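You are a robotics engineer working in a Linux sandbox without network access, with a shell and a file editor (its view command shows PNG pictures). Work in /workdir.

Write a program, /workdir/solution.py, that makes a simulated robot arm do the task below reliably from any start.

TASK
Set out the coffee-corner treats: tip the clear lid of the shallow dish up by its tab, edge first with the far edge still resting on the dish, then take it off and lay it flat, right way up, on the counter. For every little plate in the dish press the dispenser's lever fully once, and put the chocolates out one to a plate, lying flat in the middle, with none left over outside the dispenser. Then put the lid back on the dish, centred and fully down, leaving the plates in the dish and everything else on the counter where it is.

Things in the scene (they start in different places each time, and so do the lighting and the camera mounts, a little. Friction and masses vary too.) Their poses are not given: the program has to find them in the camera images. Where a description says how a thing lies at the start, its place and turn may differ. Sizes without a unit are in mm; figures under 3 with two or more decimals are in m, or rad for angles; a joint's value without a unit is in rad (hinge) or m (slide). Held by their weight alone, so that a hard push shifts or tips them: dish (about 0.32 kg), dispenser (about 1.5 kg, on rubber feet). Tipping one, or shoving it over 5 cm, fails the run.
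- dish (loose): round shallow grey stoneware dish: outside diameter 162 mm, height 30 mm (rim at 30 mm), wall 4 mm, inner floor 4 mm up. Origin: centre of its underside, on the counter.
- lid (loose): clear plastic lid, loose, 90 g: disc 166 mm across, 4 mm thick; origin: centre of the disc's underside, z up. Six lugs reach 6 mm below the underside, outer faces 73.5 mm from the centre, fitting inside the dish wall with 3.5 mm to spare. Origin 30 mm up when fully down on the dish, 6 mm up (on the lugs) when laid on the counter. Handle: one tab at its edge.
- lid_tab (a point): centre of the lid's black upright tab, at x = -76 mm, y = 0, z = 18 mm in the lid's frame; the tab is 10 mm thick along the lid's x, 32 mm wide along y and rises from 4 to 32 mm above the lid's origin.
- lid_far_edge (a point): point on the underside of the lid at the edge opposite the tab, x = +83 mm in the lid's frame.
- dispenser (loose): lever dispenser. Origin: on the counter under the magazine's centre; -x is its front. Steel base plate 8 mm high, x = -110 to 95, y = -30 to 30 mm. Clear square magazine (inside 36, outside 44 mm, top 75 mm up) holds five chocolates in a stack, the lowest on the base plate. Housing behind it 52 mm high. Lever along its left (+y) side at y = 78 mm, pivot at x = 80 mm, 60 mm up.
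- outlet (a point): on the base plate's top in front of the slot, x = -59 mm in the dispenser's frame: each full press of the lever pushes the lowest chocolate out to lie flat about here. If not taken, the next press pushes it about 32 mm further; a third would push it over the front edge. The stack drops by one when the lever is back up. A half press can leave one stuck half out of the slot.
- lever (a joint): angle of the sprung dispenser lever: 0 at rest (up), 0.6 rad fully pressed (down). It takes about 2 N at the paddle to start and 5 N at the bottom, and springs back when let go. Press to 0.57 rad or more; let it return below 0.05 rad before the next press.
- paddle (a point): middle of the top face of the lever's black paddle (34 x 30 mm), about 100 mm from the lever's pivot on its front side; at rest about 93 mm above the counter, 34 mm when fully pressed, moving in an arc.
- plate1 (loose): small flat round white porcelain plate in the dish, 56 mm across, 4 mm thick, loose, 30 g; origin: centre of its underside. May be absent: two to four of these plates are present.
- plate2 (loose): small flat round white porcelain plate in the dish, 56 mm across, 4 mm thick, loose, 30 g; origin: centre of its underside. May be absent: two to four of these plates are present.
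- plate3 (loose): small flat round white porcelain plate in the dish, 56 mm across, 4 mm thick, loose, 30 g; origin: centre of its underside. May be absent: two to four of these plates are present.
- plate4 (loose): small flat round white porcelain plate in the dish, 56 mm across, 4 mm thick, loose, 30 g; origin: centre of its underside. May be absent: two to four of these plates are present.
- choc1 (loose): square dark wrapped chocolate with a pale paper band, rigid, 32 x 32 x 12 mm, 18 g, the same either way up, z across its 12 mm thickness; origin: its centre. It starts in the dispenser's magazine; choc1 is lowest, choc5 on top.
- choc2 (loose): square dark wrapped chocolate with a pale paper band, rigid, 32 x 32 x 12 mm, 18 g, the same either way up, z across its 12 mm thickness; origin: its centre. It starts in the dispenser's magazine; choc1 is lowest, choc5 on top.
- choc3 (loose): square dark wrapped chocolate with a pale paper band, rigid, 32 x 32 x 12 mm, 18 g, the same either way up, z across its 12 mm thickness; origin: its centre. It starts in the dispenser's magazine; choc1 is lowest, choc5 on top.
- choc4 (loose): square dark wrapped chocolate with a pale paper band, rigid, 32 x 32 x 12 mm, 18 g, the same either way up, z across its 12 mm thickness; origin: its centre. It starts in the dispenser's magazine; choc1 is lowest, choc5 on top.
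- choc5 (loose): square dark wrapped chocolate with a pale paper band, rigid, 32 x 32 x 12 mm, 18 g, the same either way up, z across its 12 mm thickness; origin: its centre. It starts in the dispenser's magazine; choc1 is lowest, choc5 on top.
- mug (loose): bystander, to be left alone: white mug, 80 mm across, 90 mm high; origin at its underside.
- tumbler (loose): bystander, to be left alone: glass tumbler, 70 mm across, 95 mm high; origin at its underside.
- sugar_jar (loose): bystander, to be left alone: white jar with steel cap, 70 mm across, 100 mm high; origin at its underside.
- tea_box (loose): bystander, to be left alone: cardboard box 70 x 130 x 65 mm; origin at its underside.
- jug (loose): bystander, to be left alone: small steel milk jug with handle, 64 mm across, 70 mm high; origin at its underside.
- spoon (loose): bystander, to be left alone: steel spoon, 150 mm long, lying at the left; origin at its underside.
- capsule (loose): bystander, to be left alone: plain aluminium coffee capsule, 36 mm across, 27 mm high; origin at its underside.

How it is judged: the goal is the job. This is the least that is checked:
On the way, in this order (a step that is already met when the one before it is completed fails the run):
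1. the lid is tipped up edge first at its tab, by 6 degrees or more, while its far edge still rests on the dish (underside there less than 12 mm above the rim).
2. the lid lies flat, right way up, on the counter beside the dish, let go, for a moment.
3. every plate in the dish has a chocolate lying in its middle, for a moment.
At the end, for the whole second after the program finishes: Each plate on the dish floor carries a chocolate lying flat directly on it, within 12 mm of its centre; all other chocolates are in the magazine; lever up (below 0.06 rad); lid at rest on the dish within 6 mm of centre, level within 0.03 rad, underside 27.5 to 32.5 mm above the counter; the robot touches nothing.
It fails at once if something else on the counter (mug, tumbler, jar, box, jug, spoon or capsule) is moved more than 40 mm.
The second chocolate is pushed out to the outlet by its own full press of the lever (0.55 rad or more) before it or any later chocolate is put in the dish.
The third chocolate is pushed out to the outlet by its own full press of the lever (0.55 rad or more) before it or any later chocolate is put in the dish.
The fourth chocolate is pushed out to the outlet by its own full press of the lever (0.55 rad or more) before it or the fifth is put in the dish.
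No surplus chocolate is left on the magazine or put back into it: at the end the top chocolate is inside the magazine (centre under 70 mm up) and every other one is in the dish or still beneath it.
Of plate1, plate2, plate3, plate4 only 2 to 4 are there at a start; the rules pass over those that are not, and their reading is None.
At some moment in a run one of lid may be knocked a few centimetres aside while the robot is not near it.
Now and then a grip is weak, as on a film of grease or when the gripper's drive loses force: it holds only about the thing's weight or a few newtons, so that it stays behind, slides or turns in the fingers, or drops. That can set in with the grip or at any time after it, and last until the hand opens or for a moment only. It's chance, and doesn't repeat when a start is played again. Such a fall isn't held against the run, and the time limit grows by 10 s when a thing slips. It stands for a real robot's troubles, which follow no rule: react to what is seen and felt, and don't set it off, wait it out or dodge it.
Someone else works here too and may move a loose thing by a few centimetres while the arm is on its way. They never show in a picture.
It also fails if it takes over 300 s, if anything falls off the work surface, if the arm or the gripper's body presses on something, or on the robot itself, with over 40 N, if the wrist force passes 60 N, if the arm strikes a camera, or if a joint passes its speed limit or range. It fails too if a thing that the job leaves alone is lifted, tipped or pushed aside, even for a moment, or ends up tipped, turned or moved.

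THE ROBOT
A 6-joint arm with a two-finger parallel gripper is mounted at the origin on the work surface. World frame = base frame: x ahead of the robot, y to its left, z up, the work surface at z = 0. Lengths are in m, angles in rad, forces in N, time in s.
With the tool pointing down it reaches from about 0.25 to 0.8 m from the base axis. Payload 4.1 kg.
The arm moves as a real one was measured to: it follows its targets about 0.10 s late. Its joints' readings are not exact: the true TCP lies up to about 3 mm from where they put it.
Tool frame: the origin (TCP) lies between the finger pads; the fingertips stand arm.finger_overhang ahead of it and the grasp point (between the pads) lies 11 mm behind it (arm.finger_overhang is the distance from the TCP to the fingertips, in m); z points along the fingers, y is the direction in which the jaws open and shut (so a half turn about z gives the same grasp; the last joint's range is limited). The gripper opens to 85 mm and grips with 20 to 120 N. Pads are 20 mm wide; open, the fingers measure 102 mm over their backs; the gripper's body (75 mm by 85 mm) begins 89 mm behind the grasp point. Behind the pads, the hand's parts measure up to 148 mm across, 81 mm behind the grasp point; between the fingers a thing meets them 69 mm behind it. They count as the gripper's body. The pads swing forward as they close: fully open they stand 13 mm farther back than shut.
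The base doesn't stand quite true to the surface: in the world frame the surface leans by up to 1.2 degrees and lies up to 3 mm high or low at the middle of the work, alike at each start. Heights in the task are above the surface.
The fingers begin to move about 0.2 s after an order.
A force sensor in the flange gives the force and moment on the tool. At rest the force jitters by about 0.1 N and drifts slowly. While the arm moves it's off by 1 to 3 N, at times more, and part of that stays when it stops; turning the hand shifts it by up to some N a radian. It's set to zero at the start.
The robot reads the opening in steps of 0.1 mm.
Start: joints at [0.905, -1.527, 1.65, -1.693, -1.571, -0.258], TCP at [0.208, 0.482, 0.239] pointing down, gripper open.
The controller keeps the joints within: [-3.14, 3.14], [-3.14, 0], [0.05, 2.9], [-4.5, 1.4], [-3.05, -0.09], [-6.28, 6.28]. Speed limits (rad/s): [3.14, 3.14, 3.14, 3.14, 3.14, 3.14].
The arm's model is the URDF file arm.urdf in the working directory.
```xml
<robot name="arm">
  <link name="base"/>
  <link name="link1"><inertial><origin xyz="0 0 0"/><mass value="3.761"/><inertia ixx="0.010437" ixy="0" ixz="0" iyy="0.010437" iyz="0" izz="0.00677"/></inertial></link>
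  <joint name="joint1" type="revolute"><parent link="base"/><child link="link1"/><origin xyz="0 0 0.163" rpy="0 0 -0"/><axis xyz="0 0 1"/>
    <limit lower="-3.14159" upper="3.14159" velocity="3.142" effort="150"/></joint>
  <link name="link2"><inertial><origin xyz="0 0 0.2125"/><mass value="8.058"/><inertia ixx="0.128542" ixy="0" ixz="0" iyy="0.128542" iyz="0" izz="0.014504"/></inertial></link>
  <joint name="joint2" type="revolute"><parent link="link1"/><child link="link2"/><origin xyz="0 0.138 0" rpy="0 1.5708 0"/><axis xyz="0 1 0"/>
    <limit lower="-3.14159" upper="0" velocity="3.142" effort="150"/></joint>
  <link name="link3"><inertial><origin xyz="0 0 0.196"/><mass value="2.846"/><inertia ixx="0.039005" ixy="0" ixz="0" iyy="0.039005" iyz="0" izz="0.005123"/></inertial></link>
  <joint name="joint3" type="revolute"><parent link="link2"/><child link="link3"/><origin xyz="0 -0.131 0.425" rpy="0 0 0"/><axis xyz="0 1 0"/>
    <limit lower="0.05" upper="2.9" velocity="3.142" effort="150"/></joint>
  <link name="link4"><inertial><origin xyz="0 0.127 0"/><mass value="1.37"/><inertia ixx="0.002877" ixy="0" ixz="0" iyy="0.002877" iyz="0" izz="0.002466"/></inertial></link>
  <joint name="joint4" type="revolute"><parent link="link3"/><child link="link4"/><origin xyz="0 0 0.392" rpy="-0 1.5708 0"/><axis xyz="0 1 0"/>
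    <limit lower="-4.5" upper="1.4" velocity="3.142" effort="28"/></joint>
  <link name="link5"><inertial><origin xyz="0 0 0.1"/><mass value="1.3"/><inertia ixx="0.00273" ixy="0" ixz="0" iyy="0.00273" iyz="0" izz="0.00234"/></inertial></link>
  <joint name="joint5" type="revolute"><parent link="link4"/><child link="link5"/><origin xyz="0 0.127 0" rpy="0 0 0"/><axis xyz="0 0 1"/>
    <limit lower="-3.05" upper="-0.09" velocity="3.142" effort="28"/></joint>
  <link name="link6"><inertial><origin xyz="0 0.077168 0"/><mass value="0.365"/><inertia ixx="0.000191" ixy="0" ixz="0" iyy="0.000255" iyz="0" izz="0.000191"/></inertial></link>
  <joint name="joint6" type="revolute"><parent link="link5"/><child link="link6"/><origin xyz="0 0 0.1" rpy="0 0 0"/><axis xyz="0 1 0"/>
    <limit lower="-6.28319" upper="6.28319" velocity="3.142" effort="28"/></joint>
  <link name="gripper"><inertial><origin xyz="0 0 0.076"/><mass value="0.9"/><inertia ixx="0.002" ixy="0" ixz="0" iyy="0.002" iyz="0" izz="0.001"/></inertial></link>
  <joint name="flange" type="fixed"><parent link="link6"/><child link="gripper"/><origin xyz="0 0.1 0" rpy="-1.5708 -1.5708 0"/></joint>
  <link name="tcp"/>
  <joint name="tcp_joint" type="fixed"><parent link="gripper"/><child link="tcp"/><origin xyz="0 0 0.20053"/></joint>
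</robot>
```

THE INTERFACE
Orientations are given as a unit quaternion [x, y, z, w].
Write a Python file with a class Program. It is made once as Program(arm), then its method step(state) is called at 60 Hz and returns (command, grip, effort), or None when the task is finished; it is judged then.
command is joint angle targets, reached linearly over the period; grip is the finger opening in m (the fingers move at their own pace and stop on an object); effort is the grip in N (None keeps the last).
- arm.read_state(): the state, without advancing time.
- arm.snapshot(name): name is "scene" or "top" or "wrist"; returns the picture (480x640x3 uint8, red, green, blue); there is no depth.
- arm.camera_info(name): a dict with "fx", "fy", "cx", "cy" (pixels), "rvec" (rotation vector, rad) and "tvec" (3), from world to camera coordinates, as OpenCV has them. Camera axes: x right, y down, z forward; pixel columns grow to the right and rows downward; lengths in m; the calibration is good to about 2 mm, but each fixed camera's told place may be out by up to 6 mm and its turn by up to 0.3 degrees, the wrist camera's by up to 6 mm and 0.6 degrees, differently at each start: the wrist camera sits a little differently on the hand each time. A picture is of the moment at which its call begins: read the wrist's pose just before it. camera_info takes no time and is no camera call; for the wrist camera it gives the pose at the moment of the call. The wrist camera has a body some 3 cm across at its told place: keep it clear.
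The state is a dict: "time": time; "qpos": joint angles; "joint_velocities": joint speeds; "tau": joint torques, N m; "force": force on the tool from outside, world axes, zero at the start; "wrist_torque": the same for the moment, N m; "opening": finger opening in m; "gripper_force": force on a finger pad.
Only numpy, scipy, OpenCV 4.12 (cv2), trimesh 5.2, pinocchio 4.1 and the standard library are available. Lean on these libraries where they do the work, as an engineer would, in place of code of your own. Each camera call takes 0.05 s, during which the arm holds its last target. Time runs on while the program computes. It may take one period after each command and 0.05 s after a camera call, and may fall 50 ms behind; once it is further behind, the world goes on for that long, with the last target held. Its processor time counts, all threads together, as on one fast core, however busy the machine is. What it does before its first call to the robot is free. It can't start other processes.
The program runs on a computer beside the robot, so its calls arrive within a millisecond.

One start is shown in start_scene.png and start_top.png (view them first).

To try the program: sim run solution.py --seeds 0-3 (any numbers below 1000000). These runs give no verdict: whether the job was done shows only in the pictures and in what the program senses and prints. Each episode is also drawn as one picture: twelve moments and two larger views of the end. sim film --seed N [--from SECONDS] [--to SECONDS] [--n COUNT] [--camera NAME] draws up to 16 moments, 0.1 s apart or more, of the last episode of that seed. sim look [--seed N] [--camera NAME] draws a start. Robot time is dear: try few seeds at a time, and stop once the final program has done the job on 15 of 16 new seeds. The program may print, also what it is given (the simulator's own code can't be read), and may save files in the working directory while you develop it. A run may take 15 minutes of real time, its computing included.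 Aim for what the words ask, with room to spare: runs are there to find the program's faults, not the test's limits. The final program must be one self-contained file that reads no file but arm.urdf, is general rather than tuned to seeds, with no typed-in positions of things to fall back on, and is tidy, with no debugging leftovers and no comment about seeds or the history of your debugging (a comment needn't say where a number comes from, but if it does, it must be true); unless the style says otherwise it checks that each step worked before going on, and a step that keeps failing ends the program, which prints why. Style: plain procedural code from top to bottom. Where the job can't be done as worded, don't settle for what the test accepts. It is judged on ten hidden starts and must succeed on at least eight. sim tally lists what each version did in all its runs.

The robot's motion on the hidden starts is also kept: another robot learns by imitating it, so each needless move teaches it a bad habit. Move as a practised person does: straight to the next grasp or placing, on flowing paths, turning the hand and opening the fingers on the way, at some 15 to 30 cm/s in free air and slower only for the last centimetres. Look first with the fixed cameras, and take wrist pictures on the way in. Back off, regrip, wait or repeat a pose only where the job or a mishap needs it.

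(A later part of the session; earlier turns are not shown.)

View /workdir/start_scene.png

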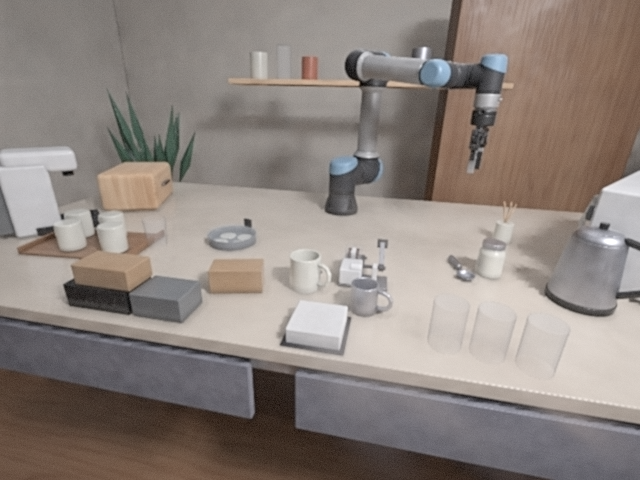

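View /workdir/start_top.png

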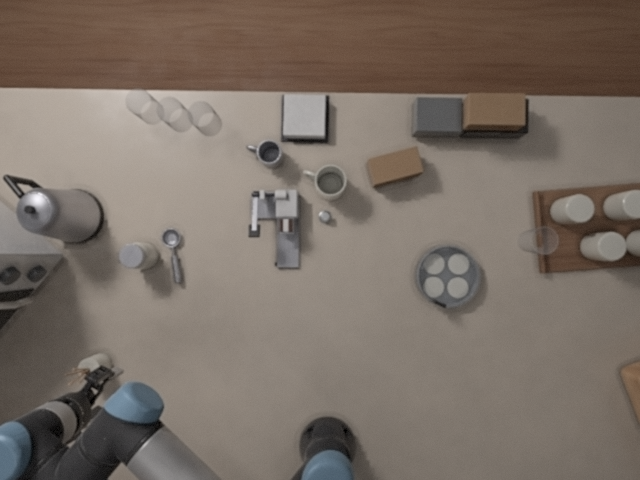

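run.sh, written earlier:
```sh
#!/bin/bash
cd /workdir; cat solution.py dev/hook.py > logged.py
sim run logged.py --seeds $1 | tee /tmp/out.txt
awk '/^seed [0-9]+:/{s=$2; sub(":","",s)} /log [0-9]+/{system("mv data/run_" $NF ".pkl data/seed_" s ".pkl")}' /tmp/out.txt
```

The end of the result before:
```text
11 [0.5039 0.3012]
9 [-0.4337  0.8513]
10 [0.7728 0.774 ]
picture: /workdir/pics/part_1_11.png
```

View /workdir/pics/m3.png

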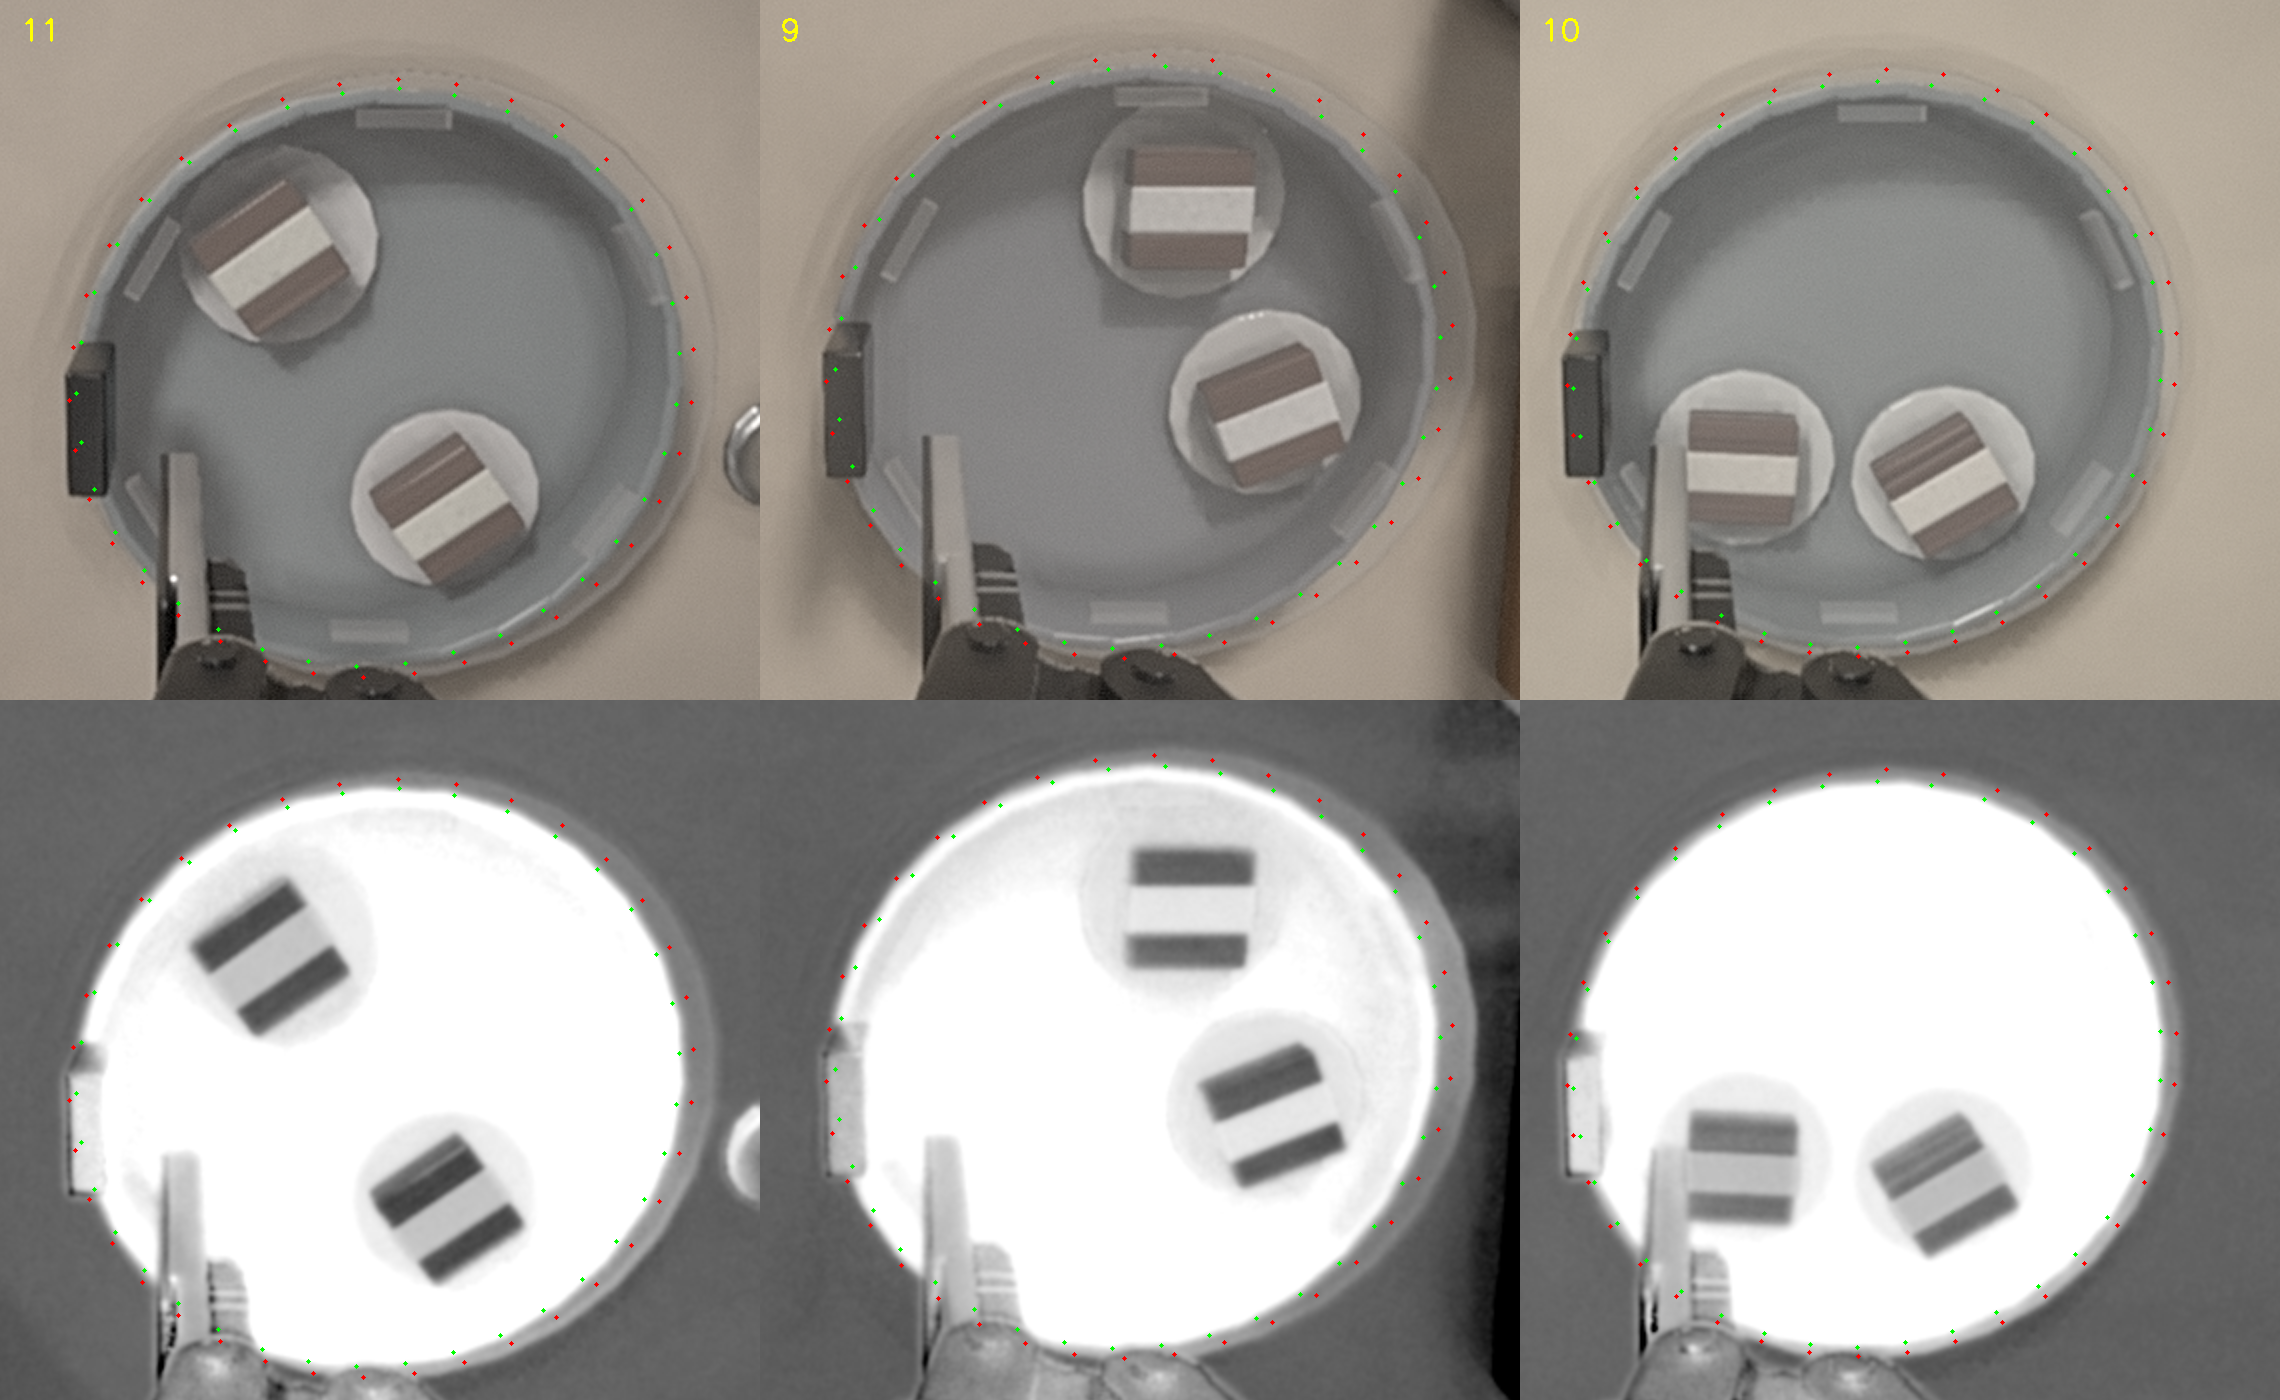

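```bash
cd /workdir/dev; cat > t12.py <<'E'
from replay import *
np.set_printoptions(precision=1)
EDGE=so.drum_mm(83,(0,4),48);out=[]
for seed in sys.argv[1:]:
    P=pictures(load(seed));so.set_up_arm(Arm({'state':P[0][0][4]}));print('seed',seed,'cam',so.pose_of(P[-1][0][6])*1e3)
    for n,(p,f) in enumerate(P):
        if p[1]!='wrist' or p[4]['time']<.5: continue
        robot.arm=Arm({'state':p[4],p[1]:p[2:4]});robot.held=None;robot.camera_fix=p[6];vars(scene).update(copy.deepcopy(p[7]));v=so.take_picture('wrist')
        cool=cv2.GaussianBlur(v.cool,(0,0),1.0)
        if p[5] and p[5]['width']<.02:
            g=so.pose_of(v.hand@so.frame(p[5]['in_hand']))
            if so.apart(g,scene.dish)<.02: continue
            FITS.clear();r=[]
            for sp in ([.003,.003,0,0,0,0],[.003,.003,.003,0,0,0]):
                q,a=so.fit_edges(v,[(cool,.003,so.silhouette(v,EDGE,g))],g,sp,(8,4,2));r.append((so.relative(g,q)[:3]*1e3,round(a,2)))
            print('   held',p[4]['time'],'on counter' if so.apart(g,scene.dish)>.17 else '',*r)
        elif n==len(P)-1:
            d0=scene.dish;so.see_lid(v,.03);g=scene.lid
            q,a=so.fit_edges(v,[(v.cool,.012,so.silhouette(v,so.DISH_RIM,d0))],d0,[.003,.003,0,0,0,0],(4,2))
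            loc=lambda x:so.relative(so.make_pose(*d0[:2],yaw=g[5]),x)[:2]*1e3
            print('   end: tab-lid',loc(g),'dish now',loc(q),round(a,2))
E
python3 t12.py 0 2 3 4 5 6 7 9 10 11 15 | sed 's/np.float64//g;s/array//g'; python3 t11.py 0 5 15 >/dev/null
```

View /workdir/pics/m3.png

```text
seed 0 cam [ 2.3  3.4  0.3 -0.7 -4.9 -3.3]
   held 5.0 on counter (([ 0.8,  0.6, -0. ]), (0.93)) (([0.6, 0.5, 0.6]), (0.93))
   held 39.5833  (([0.8, 1. , 0. ]), (0.58)) (([0.7, 0.9, 0.7]), (0.6))
   end: tab-lid [ 0.1 -0.3] dish now [ 0.4 -0.4] 0.86
seed 2 cam [ 0.3  3.7  3.4 -0.2  3.2  3.5]
   held 4.6167 on counter (([ 0.8, -0.2,  0. ]), (0.88)) (([ 0.6, -0.3,  0.9]), (0.91))
   held 52.35  (([0.7, 1.1, 0. ]), (0.47)) (([0.6, 1.1, 1. ]), (0.54))
   end: tab-lid [0.5 0. ] dish now [ 0.2 -0.7] 0.62
seed 3 cam [ 0.3  0.2 -1.3 -0.6 -2.6 -1.7]
   held 6.95 on counter (([ 0.6, -4.6, -0. ]), (0.92)) (([ 0.5, -4.6,  0.5]), (0.94))
   held 50.1833  (([ 0.4,  1.3, -0. ]), (0.9)) (([0.3, 1.2, 0.5]), (0.9))
   end: tab-lid [0.  0.1] dish now [-0.7 -0.5] 0.74
seed 4 cam [ 0.1 -2.4  5.5 -0.7 -1.4 -2.4]
   held 5.0 on counter (([ 0.4,  1.6, -0. ]), (0.87)) (([0.1, 1.5, 1.3]), (0.98))
   held 40.2 on counter (([ 0.5,  2.1, -0. ]), (0.78)) (([0.1, 1.9, 2.5]), (0.96))
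   held 41.3667  (([0.5, 1.9, 0. ]), (0.27)) (([0.2, 1.5, 1.5]), (0.35))
   end: tab-lid [0.4 1.1] dish now [ 0.9 -0.1] 0.86
seed 5 cam [ 1.2 -5.2  2.5 -0.5  0.9  1.6]
   held 6.4 on counter (([ 0.6,  1.1, -0. ]), (0.89)) (([0.5, 1. , 0.8]), (0.89))
   held 40.5 on counter (([ 0.8,  0.2, -0. ]), (0.88)) (([0.6, 0.1, 1.3]), (0.94))
   held 41.5667  (([0.6, 0.9, 0. ]), (0.91)) (([ 0.6,  0.9, -0. ]), (0.89))
   end: tab-lid [-0.3  1.5] dish now [ 1.  -0.3] 0.79
seed 6 cam [ 2.1  1.  -3.2 -0.6 -2.3 -3.4]
   held 5.2167 on counter (([ 0.2,  0.9, -0. ]), (0.89)) (([-0.1,  0.8,  1.8]), (0.97))
   held 37.25 on counter (([ 0.4,  0.7, -0. ]), (0.82)) (([0. , 0.4, 2.7]), (0.94))
   held 38.35  (([-0.2,  1.2,  0. ]), (0.44)) (([-0.2,  1.2, -3. ]), (0.53))
   end: tab-lid [0.3 1.5] dish now [ 0.7 -0.6] 0.82
seed 7 cam [-1.8  0.5  0.2 -2.   0.5 -0.3]
   held 6.3667 on counter (([ 0.4,  1.8, -0. ]), (0.87)) (([-0. ,  1.5,  2.3]), (0.93))
   held 45.4 on counter (([ 0.5,  2.6, -0. ]), (0.84)) (([0.1, 2.3, 3. ]), (0.91))
   held 46.7667  (([0.3, 1.7, 0. ]), (0.68)) (([0.3, 1.7, 0.3]), (0.69))
   held 47.2833  (([0.4, 1.9, 0. ]), (0.52)) (([0.1, 1.5, 2.3]), (0.54))
   held 47.6333  (([0.4, 2. , 0. ]), (0.42)) (([0.2, 1.5, 2.3]), (0.47))
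   end: tab-lid [0.4 1. ] dish now [0.5 0.1] 0.68
seed 9 cam [ 2.2  0.2 -0.  -0.   1.  -0.1]
   held 7.8333 on counter (([ 1.1, -8.3, -0. ]), (0.93)) (([ 1. , -8.1,  2.9]), (0.86))
   held 8.3667 on counter (([ 1.5, -7.9, -0. ]), (0.84)) (([ 1.3, -7.7,  2. ]), (0.93))
   held 32.0 on counter (([ 1. ,  1.3, -0. ]), (0.86)) (([0.7, 1.1, 2.4]), (0.88))
   held 33.15  (([0.7, 1.9, 0. ]), (0.85)) (([0.7, 1.8, 0.3]), (0.85))
   end: tab-lid [-0.5  0.8] dish now [-1.4  0.4] 0.68
seed 10 cam [-3.7  2.7  5.   0.3 -2.6 -1.8]
   held 5.1667 on counter (([ 0.5,  1.3, -0. ]), (0.8)) (([0.3, 1.2, 1.1]), (0.89))
   held 33.55 on counter (([ 0.7,  1.4, -0. ]), (0.74)) (([0.3, 1.1, 2.4]), (0.94))
   held 34.7667  (([-2.3, -1.7, -0. ]), (0.18)) (([-0.1,  0.6, -5. ]), (0.39))
   end: tab-lid [0.4 1. ] dish now [ 0.3 -0. ] 0.8
seed 11 cam [ 1.1  3.7  4.8 -1.1  4.6  3.4]
   held 12.2667 on counter (([ 0.8,  1.1, -0. ]), (0.88)) (([ 0.8,  1.2, -0.4]), (0.88))
   held 37.7167 on counter (([ 0.8, -2.8,  0. ]), (0.86)) (([ 0.3, -3. ,  2.9]), (0.96))
   held 38.9  (([0.2, 0.3, 0. ]), (0.25)) (([ 0. , -0.3,  1.9]), (0.33))
   end: tab-lid [0.1 0.6] dish now [-0.3  0.5] 0.57
seed 15 cam [-5.6 -0.2 -2.8 -1.7 -0.9 -0.4]
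   held 15.1  (([ 2.6,  2.7, -0. ]), (0.18)) (([ 2.3,  3. , -7.4]), (0.19))
   held 16.1167 on counter (([ 1.6, -4. , -0. ]), (0.6)) (([ 0.8, -4.2,  3.7]), (0.94))
   held 42.6833 on counter (([ 0.8,  0. , -0. ]), (0.78)) (([ 0.6, -0.1,  1.8]), (0.9))
   held 44.1333  (([-0.1, -0.1, -0. ]), (0.43)) (([-0.3, -0.4,  1.2]), (0.45))
   end: tab-lid [0.  0.5] dish now [-0.2 -0.8] 0.8
```

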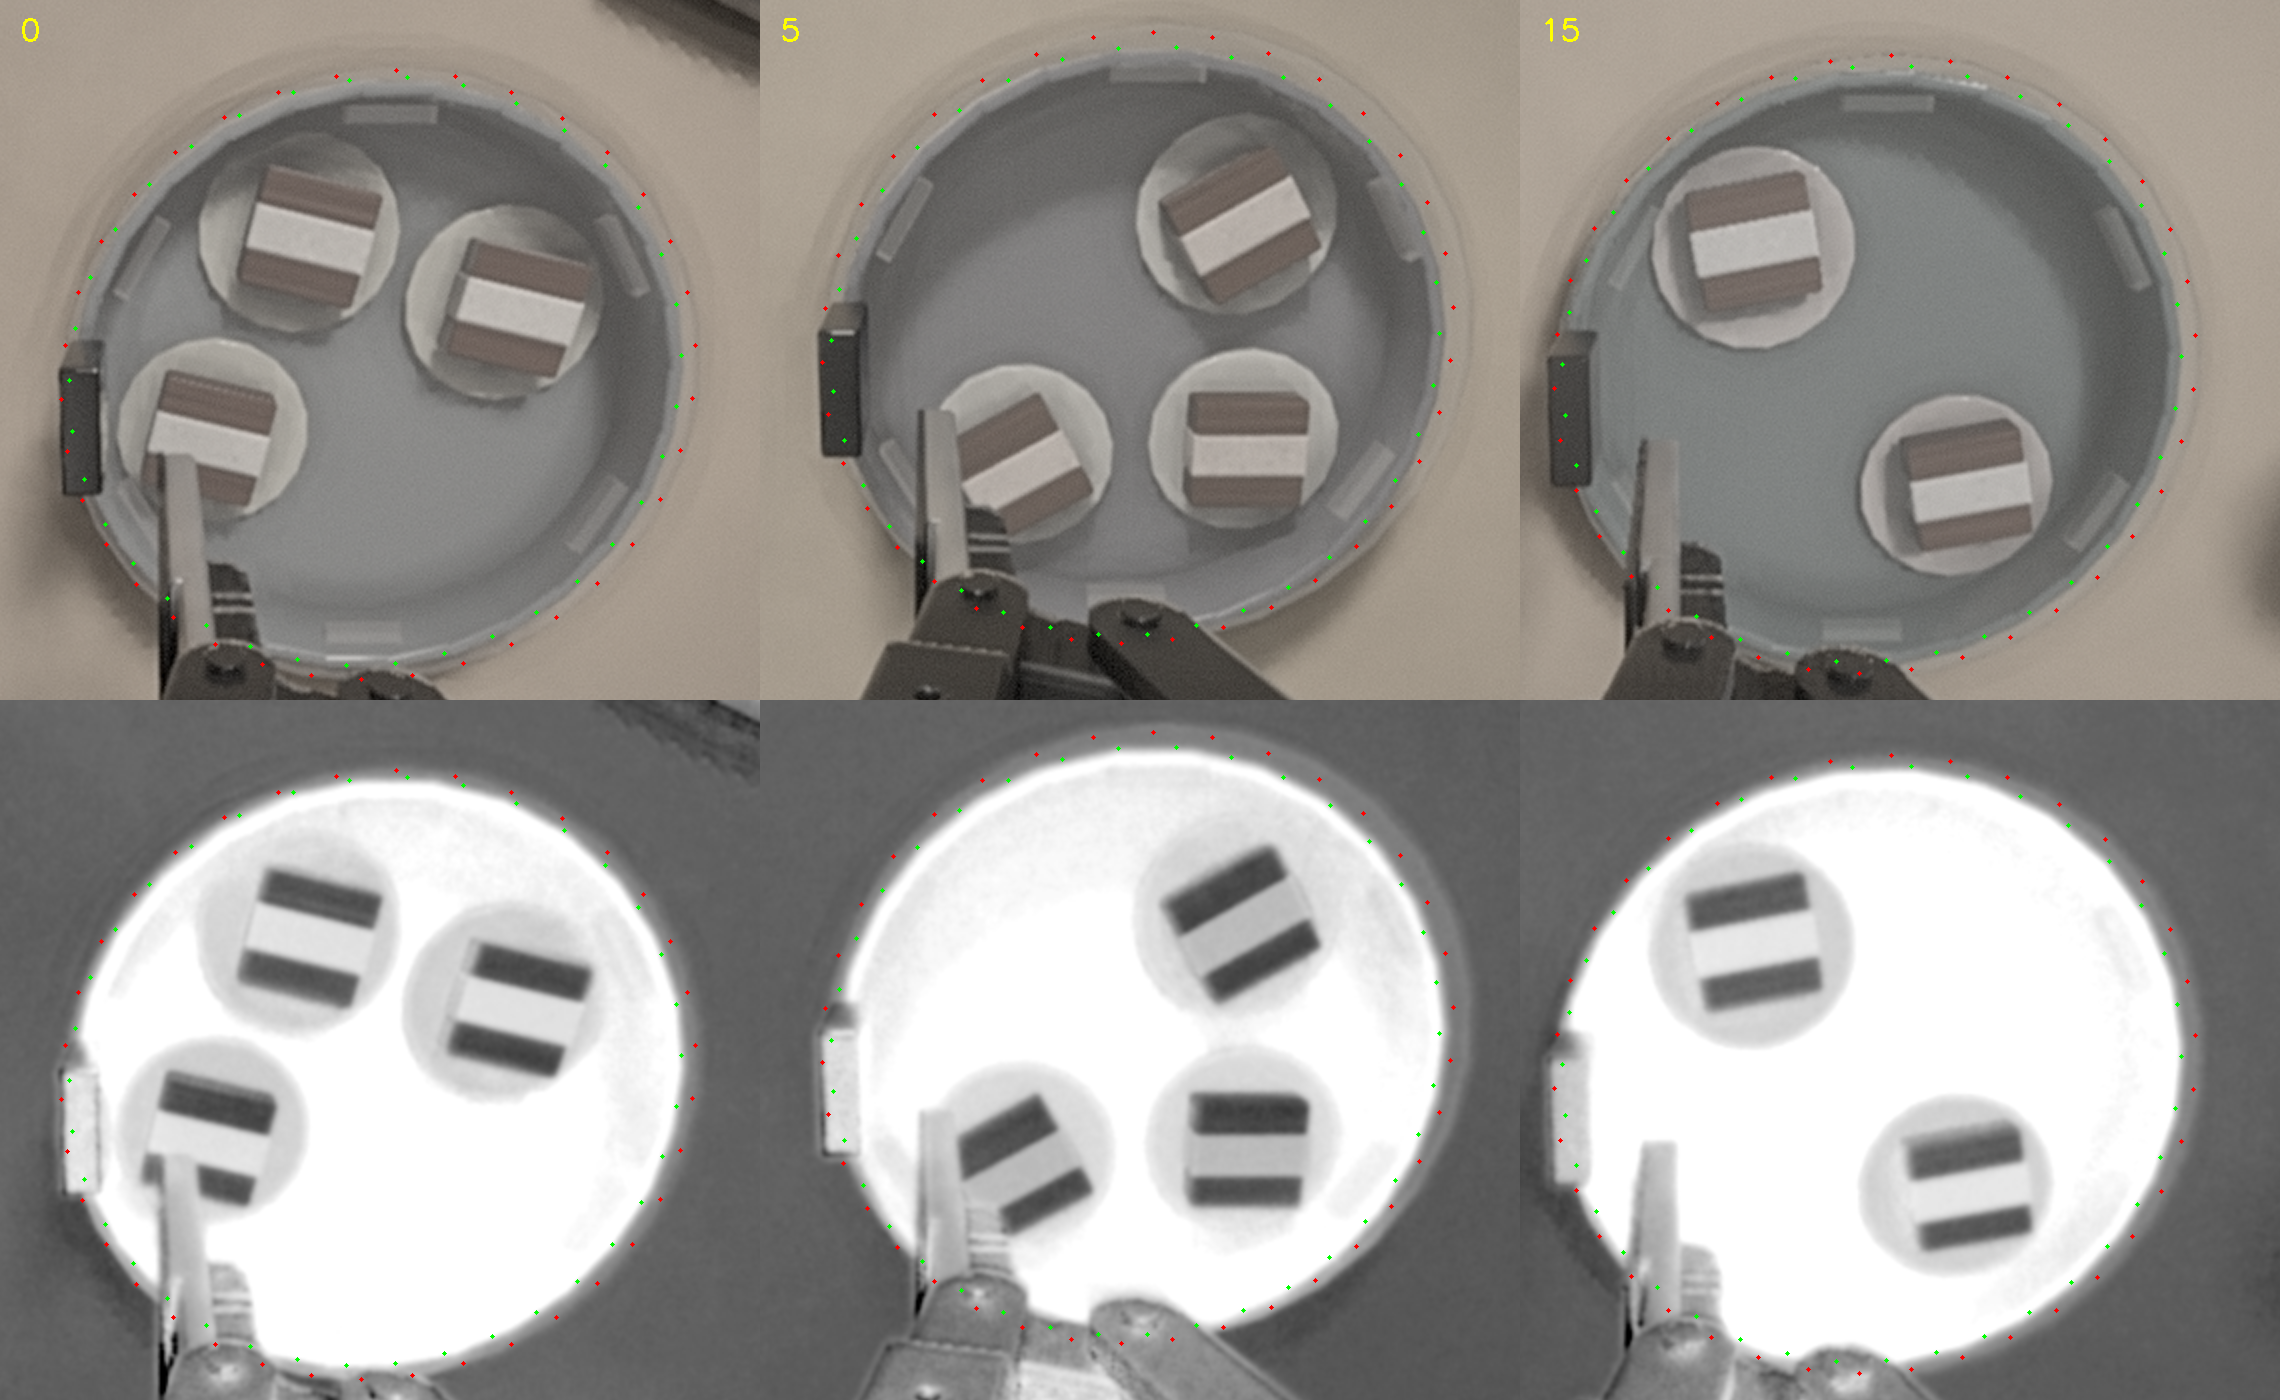

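```bash
cd /workdir && cat -n solution.py | sed -n 1,480p
```

```bash
cd /workdir && cat -n solution.py | sed -n 480,1000p
```

```bash
cd /workdir/dev && ls; cat ed.py run.sh hook.py t11.py t12.py replay.py; cd ..; sim tally
```

```text
     1	"""Coffee-corner treats: open the dish, put one chocolate on each plate, close the dish.
     2	
     3	Poses are (x, y, z, roll, pitch, yaw) in the counter's frame. The hand's frame has its origin
     4	at the shut fingertips, z up the fingers, y along the jaws and x towards the wrist camera.
     5	Every action is a generator that yields once per control period; do_job() at the end runs them.
     6	"""
     7	from itertools import product
     8	from pathlib import Path
     9	from types import SimpleNamespace
    10	
    11	import cv2
    12	import numpy as np
    13	import pinocchio as pin
    14	from scipy.signal import fftconvolve
    15	from scipy.spatial import KDTree
    16	
    17	cv2.setNumThreads(1)
    18	
    19	PERIOD = 1 / 60
    20	CAMERA_PAUSE = 0.05
    21	LAG = 0.1                    # the arm follows its targets this late
    22	FAST, VERTICAL, CAREFUL, GENTLE = 0.28, 0.2, 0.1, 0.028
    23	HEADROOM = 0.015             # kept above things on the way
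    24	TRIES = 4
    25	GRIP_FORCE = 20
    26	COUNTER_IN_BASE = (0, 0, 0.0067, -0.0137, 0.0168, 0)     # measured by touching the counter
    27	
    28	DISH_RADIUS, RIM, PLATE_TOP, LUG = 0.081, 0.030, 0.008, 0.006
    29	LID_RADIUS, TAB_X, TAB_TOP = 0.083, -0.076, 0.032
    30	TAB_GRIP_Z = 0.009           # fingertips above the lid's origin
    31	TIP_ANGLE = np.radians(15)
    32	CHOC_GRIP_Z = -0.003         # fingertips above a chocolate's centre
    33	PRESS_SPOT = (-0.018, 0.078)
    34	PADDLE_UP, PADDLE_DOWN = 0.098, 0.036                    # fingertip heights over that spot
    35	BYSTANDER_HEIGHT = 0.1       # the tallest of them
    36	OUTLET = (-0.059, 0, 0.014)
    37	
    38	robot = SimpleNamespace()    # the arm's state and the motion under way
    39	scene = SimpleNamespace()    # where things were last seen
    40	
    41	
    42	class Failure(Exception):
    43	    """A step cannot be done; the program ends."""
    44	
    45	
    46	class Slipped(Exception):
    47	    """The thing in the hand has been lost."""
    48	
    49	
    50	# ---------------------------------------------------------------- geometry
    51	
    52	def make_pose(x=0.0, y=0.0, z=0.0, roll=0.0, pitch=0.0, yaw=0.0):
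    53	    return np.array([x, y, z, roll, pitch, yaw], float)
    54	
    55	
    56	def frame(pose):
    57	    matrix = np.eye(4)
    58	    matrix[:3, :3] = pin.rpy.rpyToMatrix(*pose[3:])
    59	    matrix[:3, 3] = pose[:3]
    60	    return matrix
    61	
    62	
    63	def pose_of(matrix, near_yaw=0.0):
    64	    pose = np.r_[matrix[:3, 3], pin.rpy.matrixToRpy(matrix[:3, :3].copy())]
    65	    pose[5] = nearest_turn(pose[5], near_yaw, 2 * np.pi)
    66	    return pose
    67	
    68	
    69	def compose(pose, local):
    70	    return pose_of(frame(pose) @ frame(local), pose[5] + local[5])
    71	
    72	
    73	def relative(pose, other):
    74	    return pose_of(np.linalg.inv(frame(pose)) @ frame(other), other[5] - pose[5])
    75	
    76	
    77	def transform(matrix, points):
    78	    points = np.asarray(points)
    79	    return (points.reshape(-1, 3) @ matrix[:3, :3].T + matrix[:3, 3]).reshape(points.shape)
    80	
    81	
    82	def placed(pose, points):
    83	    return transform(frame(pose), points)
    84	
    85	
    86	def nearest_turn(angle, near, period):
    87	    return angle + period * np.round((near - angle) / period)
    88	
    89	
    90	def apart(a, b):
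    91	    """Horizontal distance."""
    92	    return np.linalg.norm(np.asarray(a)[..., :2] - np.asarray(b)[..., :2], axis=-1)
    93	
    94	
    95	def box_mm(xs, ys, zs):
    96	    return np.array(list(product(xs, ys, zs))) / 1000
    97	
    98	
    99	def drum_mm(radius, heights, sides=36):
   100	    turns = np.linspace(0, 2 * np.pi, sides, endpoint=False)
   101	    return np.array([(radius * np.cos(a), radius * np.sin(a), z) for z in heights for a in turns]) / 1000
   102	
   103	
   104	def lines_mm(*corners):
   105	    """The edges of an open polygon."""
   106	    corners = np.array(corners) / 1000
   107	    return np.stack([corners[:-1], corners[1:]], axis=1)
   108	
   109	
   110	DISH = drum_mm(81.3, (0, 30))
   111	DISH_RIM = drum_mm(81.3, (30,))
   112	LID_ON_DISH = drum_mm(83, (30, 34))
   113	PLATE = drum_mm(28, (2, 4), 24)
   114	TAB = box_mm((-81, -71), (-16, 16), (4, 32))
   115	CHOC = box_mm((-16, 16), (-16, 16), (-6, 6))
   116	CHOC_BAND = np.vstack([lines_mm((-15, 6.2, 6), (15, 6.2, 6)), lines_mm((15, -6.2, 6), (-15, -6.2, 6))])
   117	MAGAZINE = box_mm((-22, 22), (-22, 22), (20, 75))
   118	PADDLE = placed(make_pose(-0.0144, 0.078, 0.093, pitch=0.3), box_mm((-17, 17), (-15, 15), (-5, 0)))
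   119	BASE_PLATE_EDGES = np.vstack([lines_mm((-25, -30, 7), (-110, -30, 7), (-110, 30, 7), (20, 30, 7)),
   120	                              lines_mm((25, 35, 7), (25, 95, 7))])
   121	PAD_EDGES = np.vstack([lines_mm((8, 43.1, 16.5), (-10, 43.1, 16.5), (-10, 43.1, 66)),
   122	                       lines_mm((-10, -43.1, 66), (-10, -43.1, 16.5), (8, -43.1, 16.5))])
   123	
   124	
   125	def hand_parts(opening):
   126	    """Boxes that enclose the fingers and their linkage."""
   127	    half, tip = opening * 500, 13 * (opening / 0.085) ** 3
   128	    parts = [box_mm((-22, 22), (-80, 80), (tip + 85, 115))]
   129	    for side in (-1, 1):
   130	        parts.append(box_mm((-11, 11), (side * (half - 0.5), side * (half + 8)), (tip, tip + 90)))
   131	        parts.append(box_mm((-14, 14), (side * (half + 4), side * (half + 20)), (tip + 60, tip + 90)))
   132	    return parts
   133	
   134	
   135	# ---------------------------------------------------------------- motion
   136	
   137	def set_up_arm(arm):
   138	    here = Path(globals().get("__file__", "")).with_name("arm.urdf")
   139	    robot.arm = arm
   140	    robot.model = pin.buildModelFromUrdf(str(here) if here.exists() else "arm.urdf")
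   141	    robot.data = robot.model.createData()
   142	    robot.tcp = robot.model.getFrameId("tcp")
   143	    robot.counter = frame(make_pose(*COUNTER_IN_BASE))
   144	    robot.tcp_in_hand = frame(make_pose(z=arm.finger_overhang, roll=np.pi))
   145	    robot.state = arm.read_state()
   146	    robot.joints = np.array(robot.state["qpos"])
   147	    robot.goal = pose_of(hand_frame(robot.state))
   148	    robot.strokes, robot.clock = [], 0.0
   149	    robot.grip = 0.085
   150	    robot.held, robot.pushes = None, []
   151	    robot.camera_fix, robot.top_fix = np.eye(4), np.eye(4)
   152	
   153	
   154	def hand_frame(state):
   155	    pin.framesForwardKinematics(robot.model, robot.data, np.asarray(state["qpos"]))
   156	    tcp = robot.data.oMf[robot.tcp].homogeneous
   157	    return np.linalg.inv(robot.counter) @ tcp @ np.linalg.inv(robot.tcp_in_hand)
   158	
   159	
   160	def hand_now():
   161	    return pose_of(hand_frame(robot.state), robot.goal[5])
   162	
   163	
   164	def solve_joints(hand):
   165	    wanted = pin.SE3(robot.counter @ frame(hand) @ robot.tcp_in_hand)
   166	    joints = robot.joints.copy()
   167	    for _ in range(3):
   168	        pin.framesForwardKinematics(robot.model, robot.data, joints)
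   169	        error = pin.log6(robot.data.oMf[robot.tcp].actInv(wanted)).vector
   170	        joints += np.linalg.solve(pin.computeFrameJacobian(robot.model, robot.data, joints, robot.tcp), error)
   171	    return joints
   172	
   173	
   174	def stroke_times(change, speed):
   175	    """Time spent speeding up, and time from the start until slowing down begins."""
   176	    length = max(np.linalg.norm(change[:3]), 0.2 * np.linalg.norm(change[3:]))
   177	    ramp = float(np.clip(np.sqrt(min(length, speed ** 2 / 0.6) / 0.8), 0.15, 0.45))
   178	    return ramp, max(length / speed, ramp)
   179	
   180	
   181	def progress(time, ramp, span):
   182	    """Share of a stroke done: a speed trapezoid with rounded corners."""
   183	    def run_up(t):
   184	        u = np.clip(t / ramp, 0, 1)
   185	        return ramp * (u ** 3 - u ** 4 / 2) + np.maximum(t - ramp, 0)
   186	    return (run_up(time) - run_up(time - span)) / span
   187	
   188	
   189	def time_to(share, change, speed):
   190	    """When a stroke has done the given share of its way."""
   191	    ramp, span = stroke_times(change, speed)
   192	    times = np.linspace(0, ramp + span, 60)
   193	    return np.interp(share, progress(times, ramp, span), times)
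   194	
   195	
   196	def stroke(change, speed=FAST, delay=0.0):
   197	    """Add a smooth movement to those under way; overlapping strokes make rounded paths."""
   198	    robot.strokes.append((robot.clock + delay, *stroke_times(change, speed), change))
   199	    robot.goal = robot.goal + change
   200	
   201	
   202	def target_at(clock):
   203	    return robot.goal - sum(change * (1 - progress(clock - start, ramp, span))
   204	                            for start, ramp, span, change in robot.strokes)
   205	
   206	
   207	def time_left():
   208	    return max([start + ramp + span - robot.clock for start, ramp, span, _ in robot.strokes], default=0.0)
   209	
   210	
   211	def next_command():
   212	    robot.clock += PERIOD
   213	    robot.strokes = [s for s in robot.strokes if sum(s[:3]) > robot.clock]
   214	    robot.joints = solve_joints(target_at(robot.clock))
   215	    return robot.joints, robot.grip, GRIP_FORCE
   216	
   217	
   218	def stop_at(pose):
   219	    robot.strokes, robot.goal = [], pose.copy()
   220	
   221	
   222	def brake():
   223	    """Bring the motion under way to a smooth stop."""
   224	    here = target_at(robot.clock)
   225	    velocity = (target_at(robot.clock + PERIOD) - here) / PERIOD
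   226	    ramp = 0.25
   227	    stop_at(here + velocity * ramp / 2)
   228	    robot.strokes.append((robot.clock - ramp, ramp, ramp, velocity * ramp))
   229	
   230	
   231	def tick():
   232	    """Let one period pass, minding the upward force and the thing in the hand."""
   233	    yield
   234	    robot.pushes = robot.pushes[-15:] + [robot.state["force"][2]]
   235	    if robot.held:
   236	        robot.held.loosened |= robot.state["gripper_force"] < 0.7 * GRIP_FORCE
   237	        if robot.state["opening"] < robot.held.width - 0.004:
   238	            raise Slipped
   239	
   240	
   241	def wait(seconds):
   242	    for _ in range(round(seconds / PERIOD)):
   243	        yield from tick()
   244	
   245	
   246	def arrive(early=0.0):
   247	    while time_left() > early:
   248	        yield from tick()
   249	
   250	
   251	def travel(target):
   252	    """Start towards the target on a rounded path that is just high enough."""
   253	    start = robot.goal.copy()
   254	    across = (target - start) * [1, 1, 0, 1, 1, 1]
   255	    shares = np.linspace(0, 1, 30)
   256	    points = obstacles()
   257	    points = points[apart(points, start) + apart(points, target) < apart(start, target) + 0.4]
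   258	    needed = np.array([safe_height(start + share * across, points) for share in shares])
   259	    top = max(needed.max(), start[2], target[2])
   260	    up, down = make_pose(z=top - start[2]), make_pose(z=max(target[2], needed[-1]) - top)
   261	    set_off = 0.0
   262	    if up[2] > 1e-4:
   263	        reached = time_to(np.maximum(shares - 1 / 29, 0.002 / (0.002 + apart(start, target))), across, FAST)
   264	        risen = time_to((needed - HEADROOM / 2 - start[2]) / up[2], up, VERTICAL)
   265	        set_off = max(0.0, (risen - reached).max())
   266	        stroke(up, VERTICAL)
   267	    stroke(across, FAST, set_off)
   268	    if down[2] < -1e-4:
   269	        passed = set_off + time_to(np.minimum(shares + 1 / 29, 0.98), across, FAST)
   270	        sunk = time_to((needed - top) / down[2], down, CAREFUL * 1.5)
   271	        latest = set_off + time_to(1, across, FAST) - time_to(0.9, down, CAREFUL * 1.5)
   272	        stroke(down, CAREFUL * 1.5, max(0.0, latest, (passed - sunk)[needed > top + down[2] + 1e-4].max(initial=0)))
   273	
   274	
   275	def lower_to(height, speed=CAREFUL * 1.5, early=0.0):
   276	    """Go straight down; stop, back off and return False if something is in the way."""
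   277	    stroke(make_pose(z=height - robot.goal[2]), speed)
   278	    free = robot.state["force"][2]
   279	    while time_left() > early:
   280	        yield from tick()
   281	        if robot.state["force"][2] - free > 12:
   282	            stop_at(hand_now() + make_pose(z=0.002))
   283	            return False
   284	    return True
   285	
   286	
   287	def touch_down(height, margin, creep, slack=0.0):
   288	    """Go down until a firm stop is felt; return its height, or None if there was none.
   289	
   290	    The stop is expected within margin of the height, but may come up to slack sooner.
   291	    """
   292	    if not (yield from lower_to(height + margin + slack, CAREFUL, early=0.15)):
   293	        return robot.goal[2] - 0.002
   294	    if slack:
   295	        stroke(make_pose(z=-slack), GENTLE)
   296	    stroke(make_pose(z=-2 * margin), creep, delay=max(0.0, time_left() - 0.15))
   297	    until = robot.clock + time_left() + LAG
   298	    while robot.clock < until:
   299	        yield from tick()
   300	        if robot.pushes[-1] - np.median(robot.pushes[:-4]) > 4:
   301	            felt = hand_now()[2]
   302	            stop_at(np.r_[robot.goal[:2], felt, robot.goal[3:]])
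   303	            return felt
   304	    return None
   305	
   306	
   307	def grasp(width, solid, in_hand):
   308	    """Close the fingers; tell whether they hold something of that width."""
   309	    robot.grip = 0.0
   310	    yield from wait(0.25)
   311	    for _ in range(60):
   312	        before = robot.state["opening"]
   313	        yield from tick()
   314	        if robot.state["gripper_force"] > 0.5 and before - robot.state["opening"] < 0.0003:
   315	            break
   316	        if robot.state["opening"] < width - 0.005:
   317	            break
   318	    if abs(robot.state["opening"] - width) > 0.004:
   319	        return False
   320	    robot.held = SimpleNamespace(width=width, solid=solid, in_hand=in_hand, slid=0.0, loosened=False)
   321	    return True
   322	
   323	
   324	def release(opening):
   325	    robot.held, robot.grip = None, opening
   326	    enough = min(robot.state["opening"] + 0.003, opening - 0.001)
   327	    for _ in range(45):
   328	        if robot.state["opening"] >= enough:
   329	            break
   330	        yield from tick()
   331	
   332	
   333	# ---------------------------------------------------------------- pictures
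   334	
   335	LOG = np.log(np.arange(256, dtype=np.float32) + 8)
   336	
   337	
   338	def take_picture(camera):
   339	    """A picture as brightness and two colour ratios (which shadows hardly change), with its camera."""
   340	    state, info = robot.arm.read_state(), robot.arm.camera_info(camera)
   341	    red, green, blue = (cv2.GaussianBlur(cv2.LUT(c, LOG), (5, 5), 0.9)
   342	                        for c in cv2.split(robot.arm.snapshot(camera)))
   343	    matrix = np.eye(4)
   344	    matrix[:3, :3], matrix[:3, 3] = cv2.Rodrigues(np.asarray(info["rvec"]))[0], info["tvec"]
   345	    view = SimpleNamespace(light=green, cool=blue - red, red=red - green, seen=np.ones_like(green),
   346	                           matrix=matrix @ robot.counter, hand=hand_frame(state),
   347	                           focal=np.array([info["fx"], info["fy"]]), centre=np.array([info["cx"], info["cy"]]))
   348	    if camera == "top":
   349	        view.matrix = view.matrix @ robot.top_fix
   350	    if camera == "wrist":
   351	        view.matrix = robot.camera_fix @ view.matrix
   352	        view = hiding(view, [transform(view.hand, part) for part in hand_parts(state["opening"])])
   353	        if robot.held:
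   354	            view = hiding(view, [transform(view.hand @ frame(robot.held.in_hand), robot.held.solid)])
   355	    return view
   356	
   357	
   358	def glance():
   359	    """A wrist picture on the move; the target runs ahead over the camera's pause so the arm keeps its pace."""
   360	    robot.clock += CAMERA_PAUSE / 2
   361	    yield from tick()
   362	    robot.clock += CAMERA_PAUSE / 2
   363	    return take_picture("wrist")
   364	
   365	
   366	def project(view, points):
   367	    local = transform(view.matrix, points)
   368	    return local[..., :2] / np.maximum(local[..., 2:], 0.01) * view.focal + view.centre
   369	
   370	
   371	def sample(image, pixels):
   372	    return cv2.remap(image, pixels.astype(np.float32), None, cv2.INTER_LINEAR)
   373	
   374	
   375	def hiding(view, solids):
   376	    """The same view with whatever is behind these solids marked as not seen."""
   377	    seen = view.seen.copy()
   378	    for solid in solids:
   379	        cv2.fillConvexPoly(seen, cv2.convexHull(project(view, solid).round().astype(np.int32)), 0.0)
   380	    return SimpleNamespace(**{**vars(view), "seen": seen})
   381	
   382	
   383	def grid(centre, half, cell, height):
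   384	    steps = np.arange(-round(half / cell), round(half / cell) + 1) * cell
   385	    x, y = np.meshgrid(centre[0] + steps, centre[1] + steps, indexing="ij")
   386	    return np.dstack([x, y, np.full_like(x, height)])
   387	
   388	
   389	def match(view, image, shape, size, centre, radius, height, cell, yaws=(0.0,), count=1):
   390	    """Search a level plane for a shape that is brighter in the image than its surround.
   391	
   392	    shape(x, y) gives the masks of its inside and its surround. Returns the best (contrast, pose)s.
   393	    """
   394	    points = grid(centre, radius + size, cell, height)
   395	    pixels = project(view, points)
   396	    seen = (sample(view.seen, pixels) > 0.99).astype(np.float32)
   397	    values = sample(image, pixels) * seen
   398	    local = grid((0, 0), size, cell, 0)
   399	    masks = np.array([shape(*np.moveaxis(-placed(make_pose(yaw=-yaw), local)[..., :2], 2, 0)) for yaw in yaws], np.float32)
   400	    masks /= masks.sum(axis=(2, 3), keepdims=True)
   401	    sums, shares = fftconvolve(np.array([values, seen])[:, None, None], masks[None], "valid", axes=(3, 4))
   402	    means = sums / np.maximum(shares, 0.05)
   403	    scores = (means[:, 0] - means[:, 1]) * np.clip(shares.min(axis=1) / 0.5, 0, 1)
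   404	    best, turn = scores.max(axis=0), scores.argmax(axis=0)
   405	    border = len(local) // 2
   406	    points = points[border:-border, border:-border]
   407	    best[apart(points, centre) > radius] = -1
   408	    found = []
   409	    for _ in range(count):
   410	        at = np.unravel_index(best.argmax(), best.shape)
   411	        found.append((best[at], make_pose(*points[at], yaw=yaws[turn[at]])))
   412	        best[apart(points, points[at]) < size] = -1
   413	    return found
   414	
   415	
   416	def silhouette(view, solid, pose):
   417	    """The edges that outline a convex solid in this view."""
   418	    hull = cv2.convexHull(project(view, placed(pose, solid)).astype(np.float32), returnPoints=False)[:, 0]
   419	    return np.stack([solid[hull], solid[np.roll(hull, -1)]], axis=1)
   420	
   421	
   422	def find_steps(view, image, pixels, normals, reach):
   423	    """Offset and size of the steepest fall of the image along each normal, and whether it is in view."""
   424	    rays = pixels[:, None] + normals[:, None] * np.arange(-reach - 2, reach + 3)[:, None]
   425	    profile = sample(image, rays)
   426	    seen = sample(view.seen, rays) > 0.99
   427	    fall = (profile[:, :-2] - profile[:, 2:]) * (seen[:, :-2] & seen[:, 2:])
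   428	    rows, peak = np.arange(len(fall)), fall[:, 1:-1].argmax(axis=1) + 1
   429	    before, size, after = fall[rows, peak - 1], fall[rows, peak], fall[rows, peak + 1]
   430	    fraction = np.clip((before - after) / (2 * np.minimum(before - 2 * size + after, -1e-6)), -0.5, 0.5)
   431	    return peak - reach - 1 + fraction, size, seen[:, reach:reach + 5].all(axis=1)
   432	
   433	
   434	def fit_edges(view, outlines, guess, spread, reaches=(8, 4, 2)):
   435	    """Move a pose until its edges lie on steps in the picture.
   436	
   437	    outlines holds (image, least step, edges); the image is brighter inside the edges. spread says how
   438	    unsure each number of the guess is. Returns the pose and the share of its visible edges that agree.
   439	    """
   440	    pose, spread, parts = guess.copy(), np.asarray(spread, float), []
   441	    for image, least, edges in outlines:
   442	        ends = project(view, placed(pose, edges))
   443	        counts = np.maximum(apart(ends[:, 0], ends[:, 1]) // 3, 1).astype(int)
   444	        along = np.repeat(edges[:, 1] - edges[:, 0], counts, axis=0)
   445	        shares = np.concatenate([(np.arange(n) + 0.5) / n for n in counts])
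   446	        parts.append((image, least, np.repeat(edges[:, 0], counts, axis=0) + along * shares[:, None], along))
   447	    moved = np.zeros(6)
   448	    for reach in reaches:
   449	        slopes, offsets, usable, facing, visible = [], [], [], [], 0
   450	        for image, least, points, along in parts:
   451	            pixels = project(view, placed(pose, points))
   452	            normals = (project(view, placed(pose, points + 0.1 * along)) - pixels)[:, ::-1] * [1, -1]
   453	            normals /= np.linalg.norm(normals, axis=1, keepdims=True) + 1e-9
   454	            offset, size, seen = find_steps(view, image, pixels, normals, reach)
   455	            nudged = [project(view, placed(pose + nudge, points)) for nudge in np.diag(spread) / 100]
   456	            slopes.append(((np.array(nudged) - pixels) * normals).sum(axis=2).T * 100)
   457	            offsets.append(offset)
   458	            facing.append(normals)
   459	            usable.append(seen & (size > least))
   460	            visible += seen.sum()
   461	        slopes, offsets, usable = np.vstack(slopes), np.concatenate(offsets), np.concatenate(usable)
   462	        step = np.zeros(6)
   463	        for scale in np.geomspace(reach, max(1, reach / 4), 4):
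   464	            weights = usable / (1 + ((offsets - slopes @ step) / scale) ** 2) ** 2 / 2
   465	            step = np.linalg.solve(slopes.T @ (slopes * weights[:, None]) + np.eye(6),
   466	                                   slopes.T @ (weights * offsets) - moved)
   467	        moved += step
   468	        pose = guess + moved * spread
   469	    agreeing = usable & (abs(offsets - slopes @ step) < 1.3)
   470	    facing = np.vstack(facing)[agreeing]
   471	    if spread[:2].all() and np.linalg.eigvalsh(facing.T @ facing)[0] < min(3, 0.06 * len(offsets)):
   472	        return pose, 0.0        # the edges seen all run one way and leave the place open
   473	    return pose, agreeing.sum() / max(visible, 0.4 * len(offsets))
   474	
   475	
   476	def fit_block(view, image, least, solid, guess, spread, reaches, marks=()):
   477	    """Fit a block whose sides in view may end at their top or their foot: a glancing side mirrors the counter."""
   478	    eye = np.linalg.inv(view.matrix @ frame(guess))[:3, 3]
   479	    top = silhouette(view, solid[solid[:, 2] == solid[:, 2].max()], guess)
   480	    outward = top.mean(axis=1)[:, :2]
```

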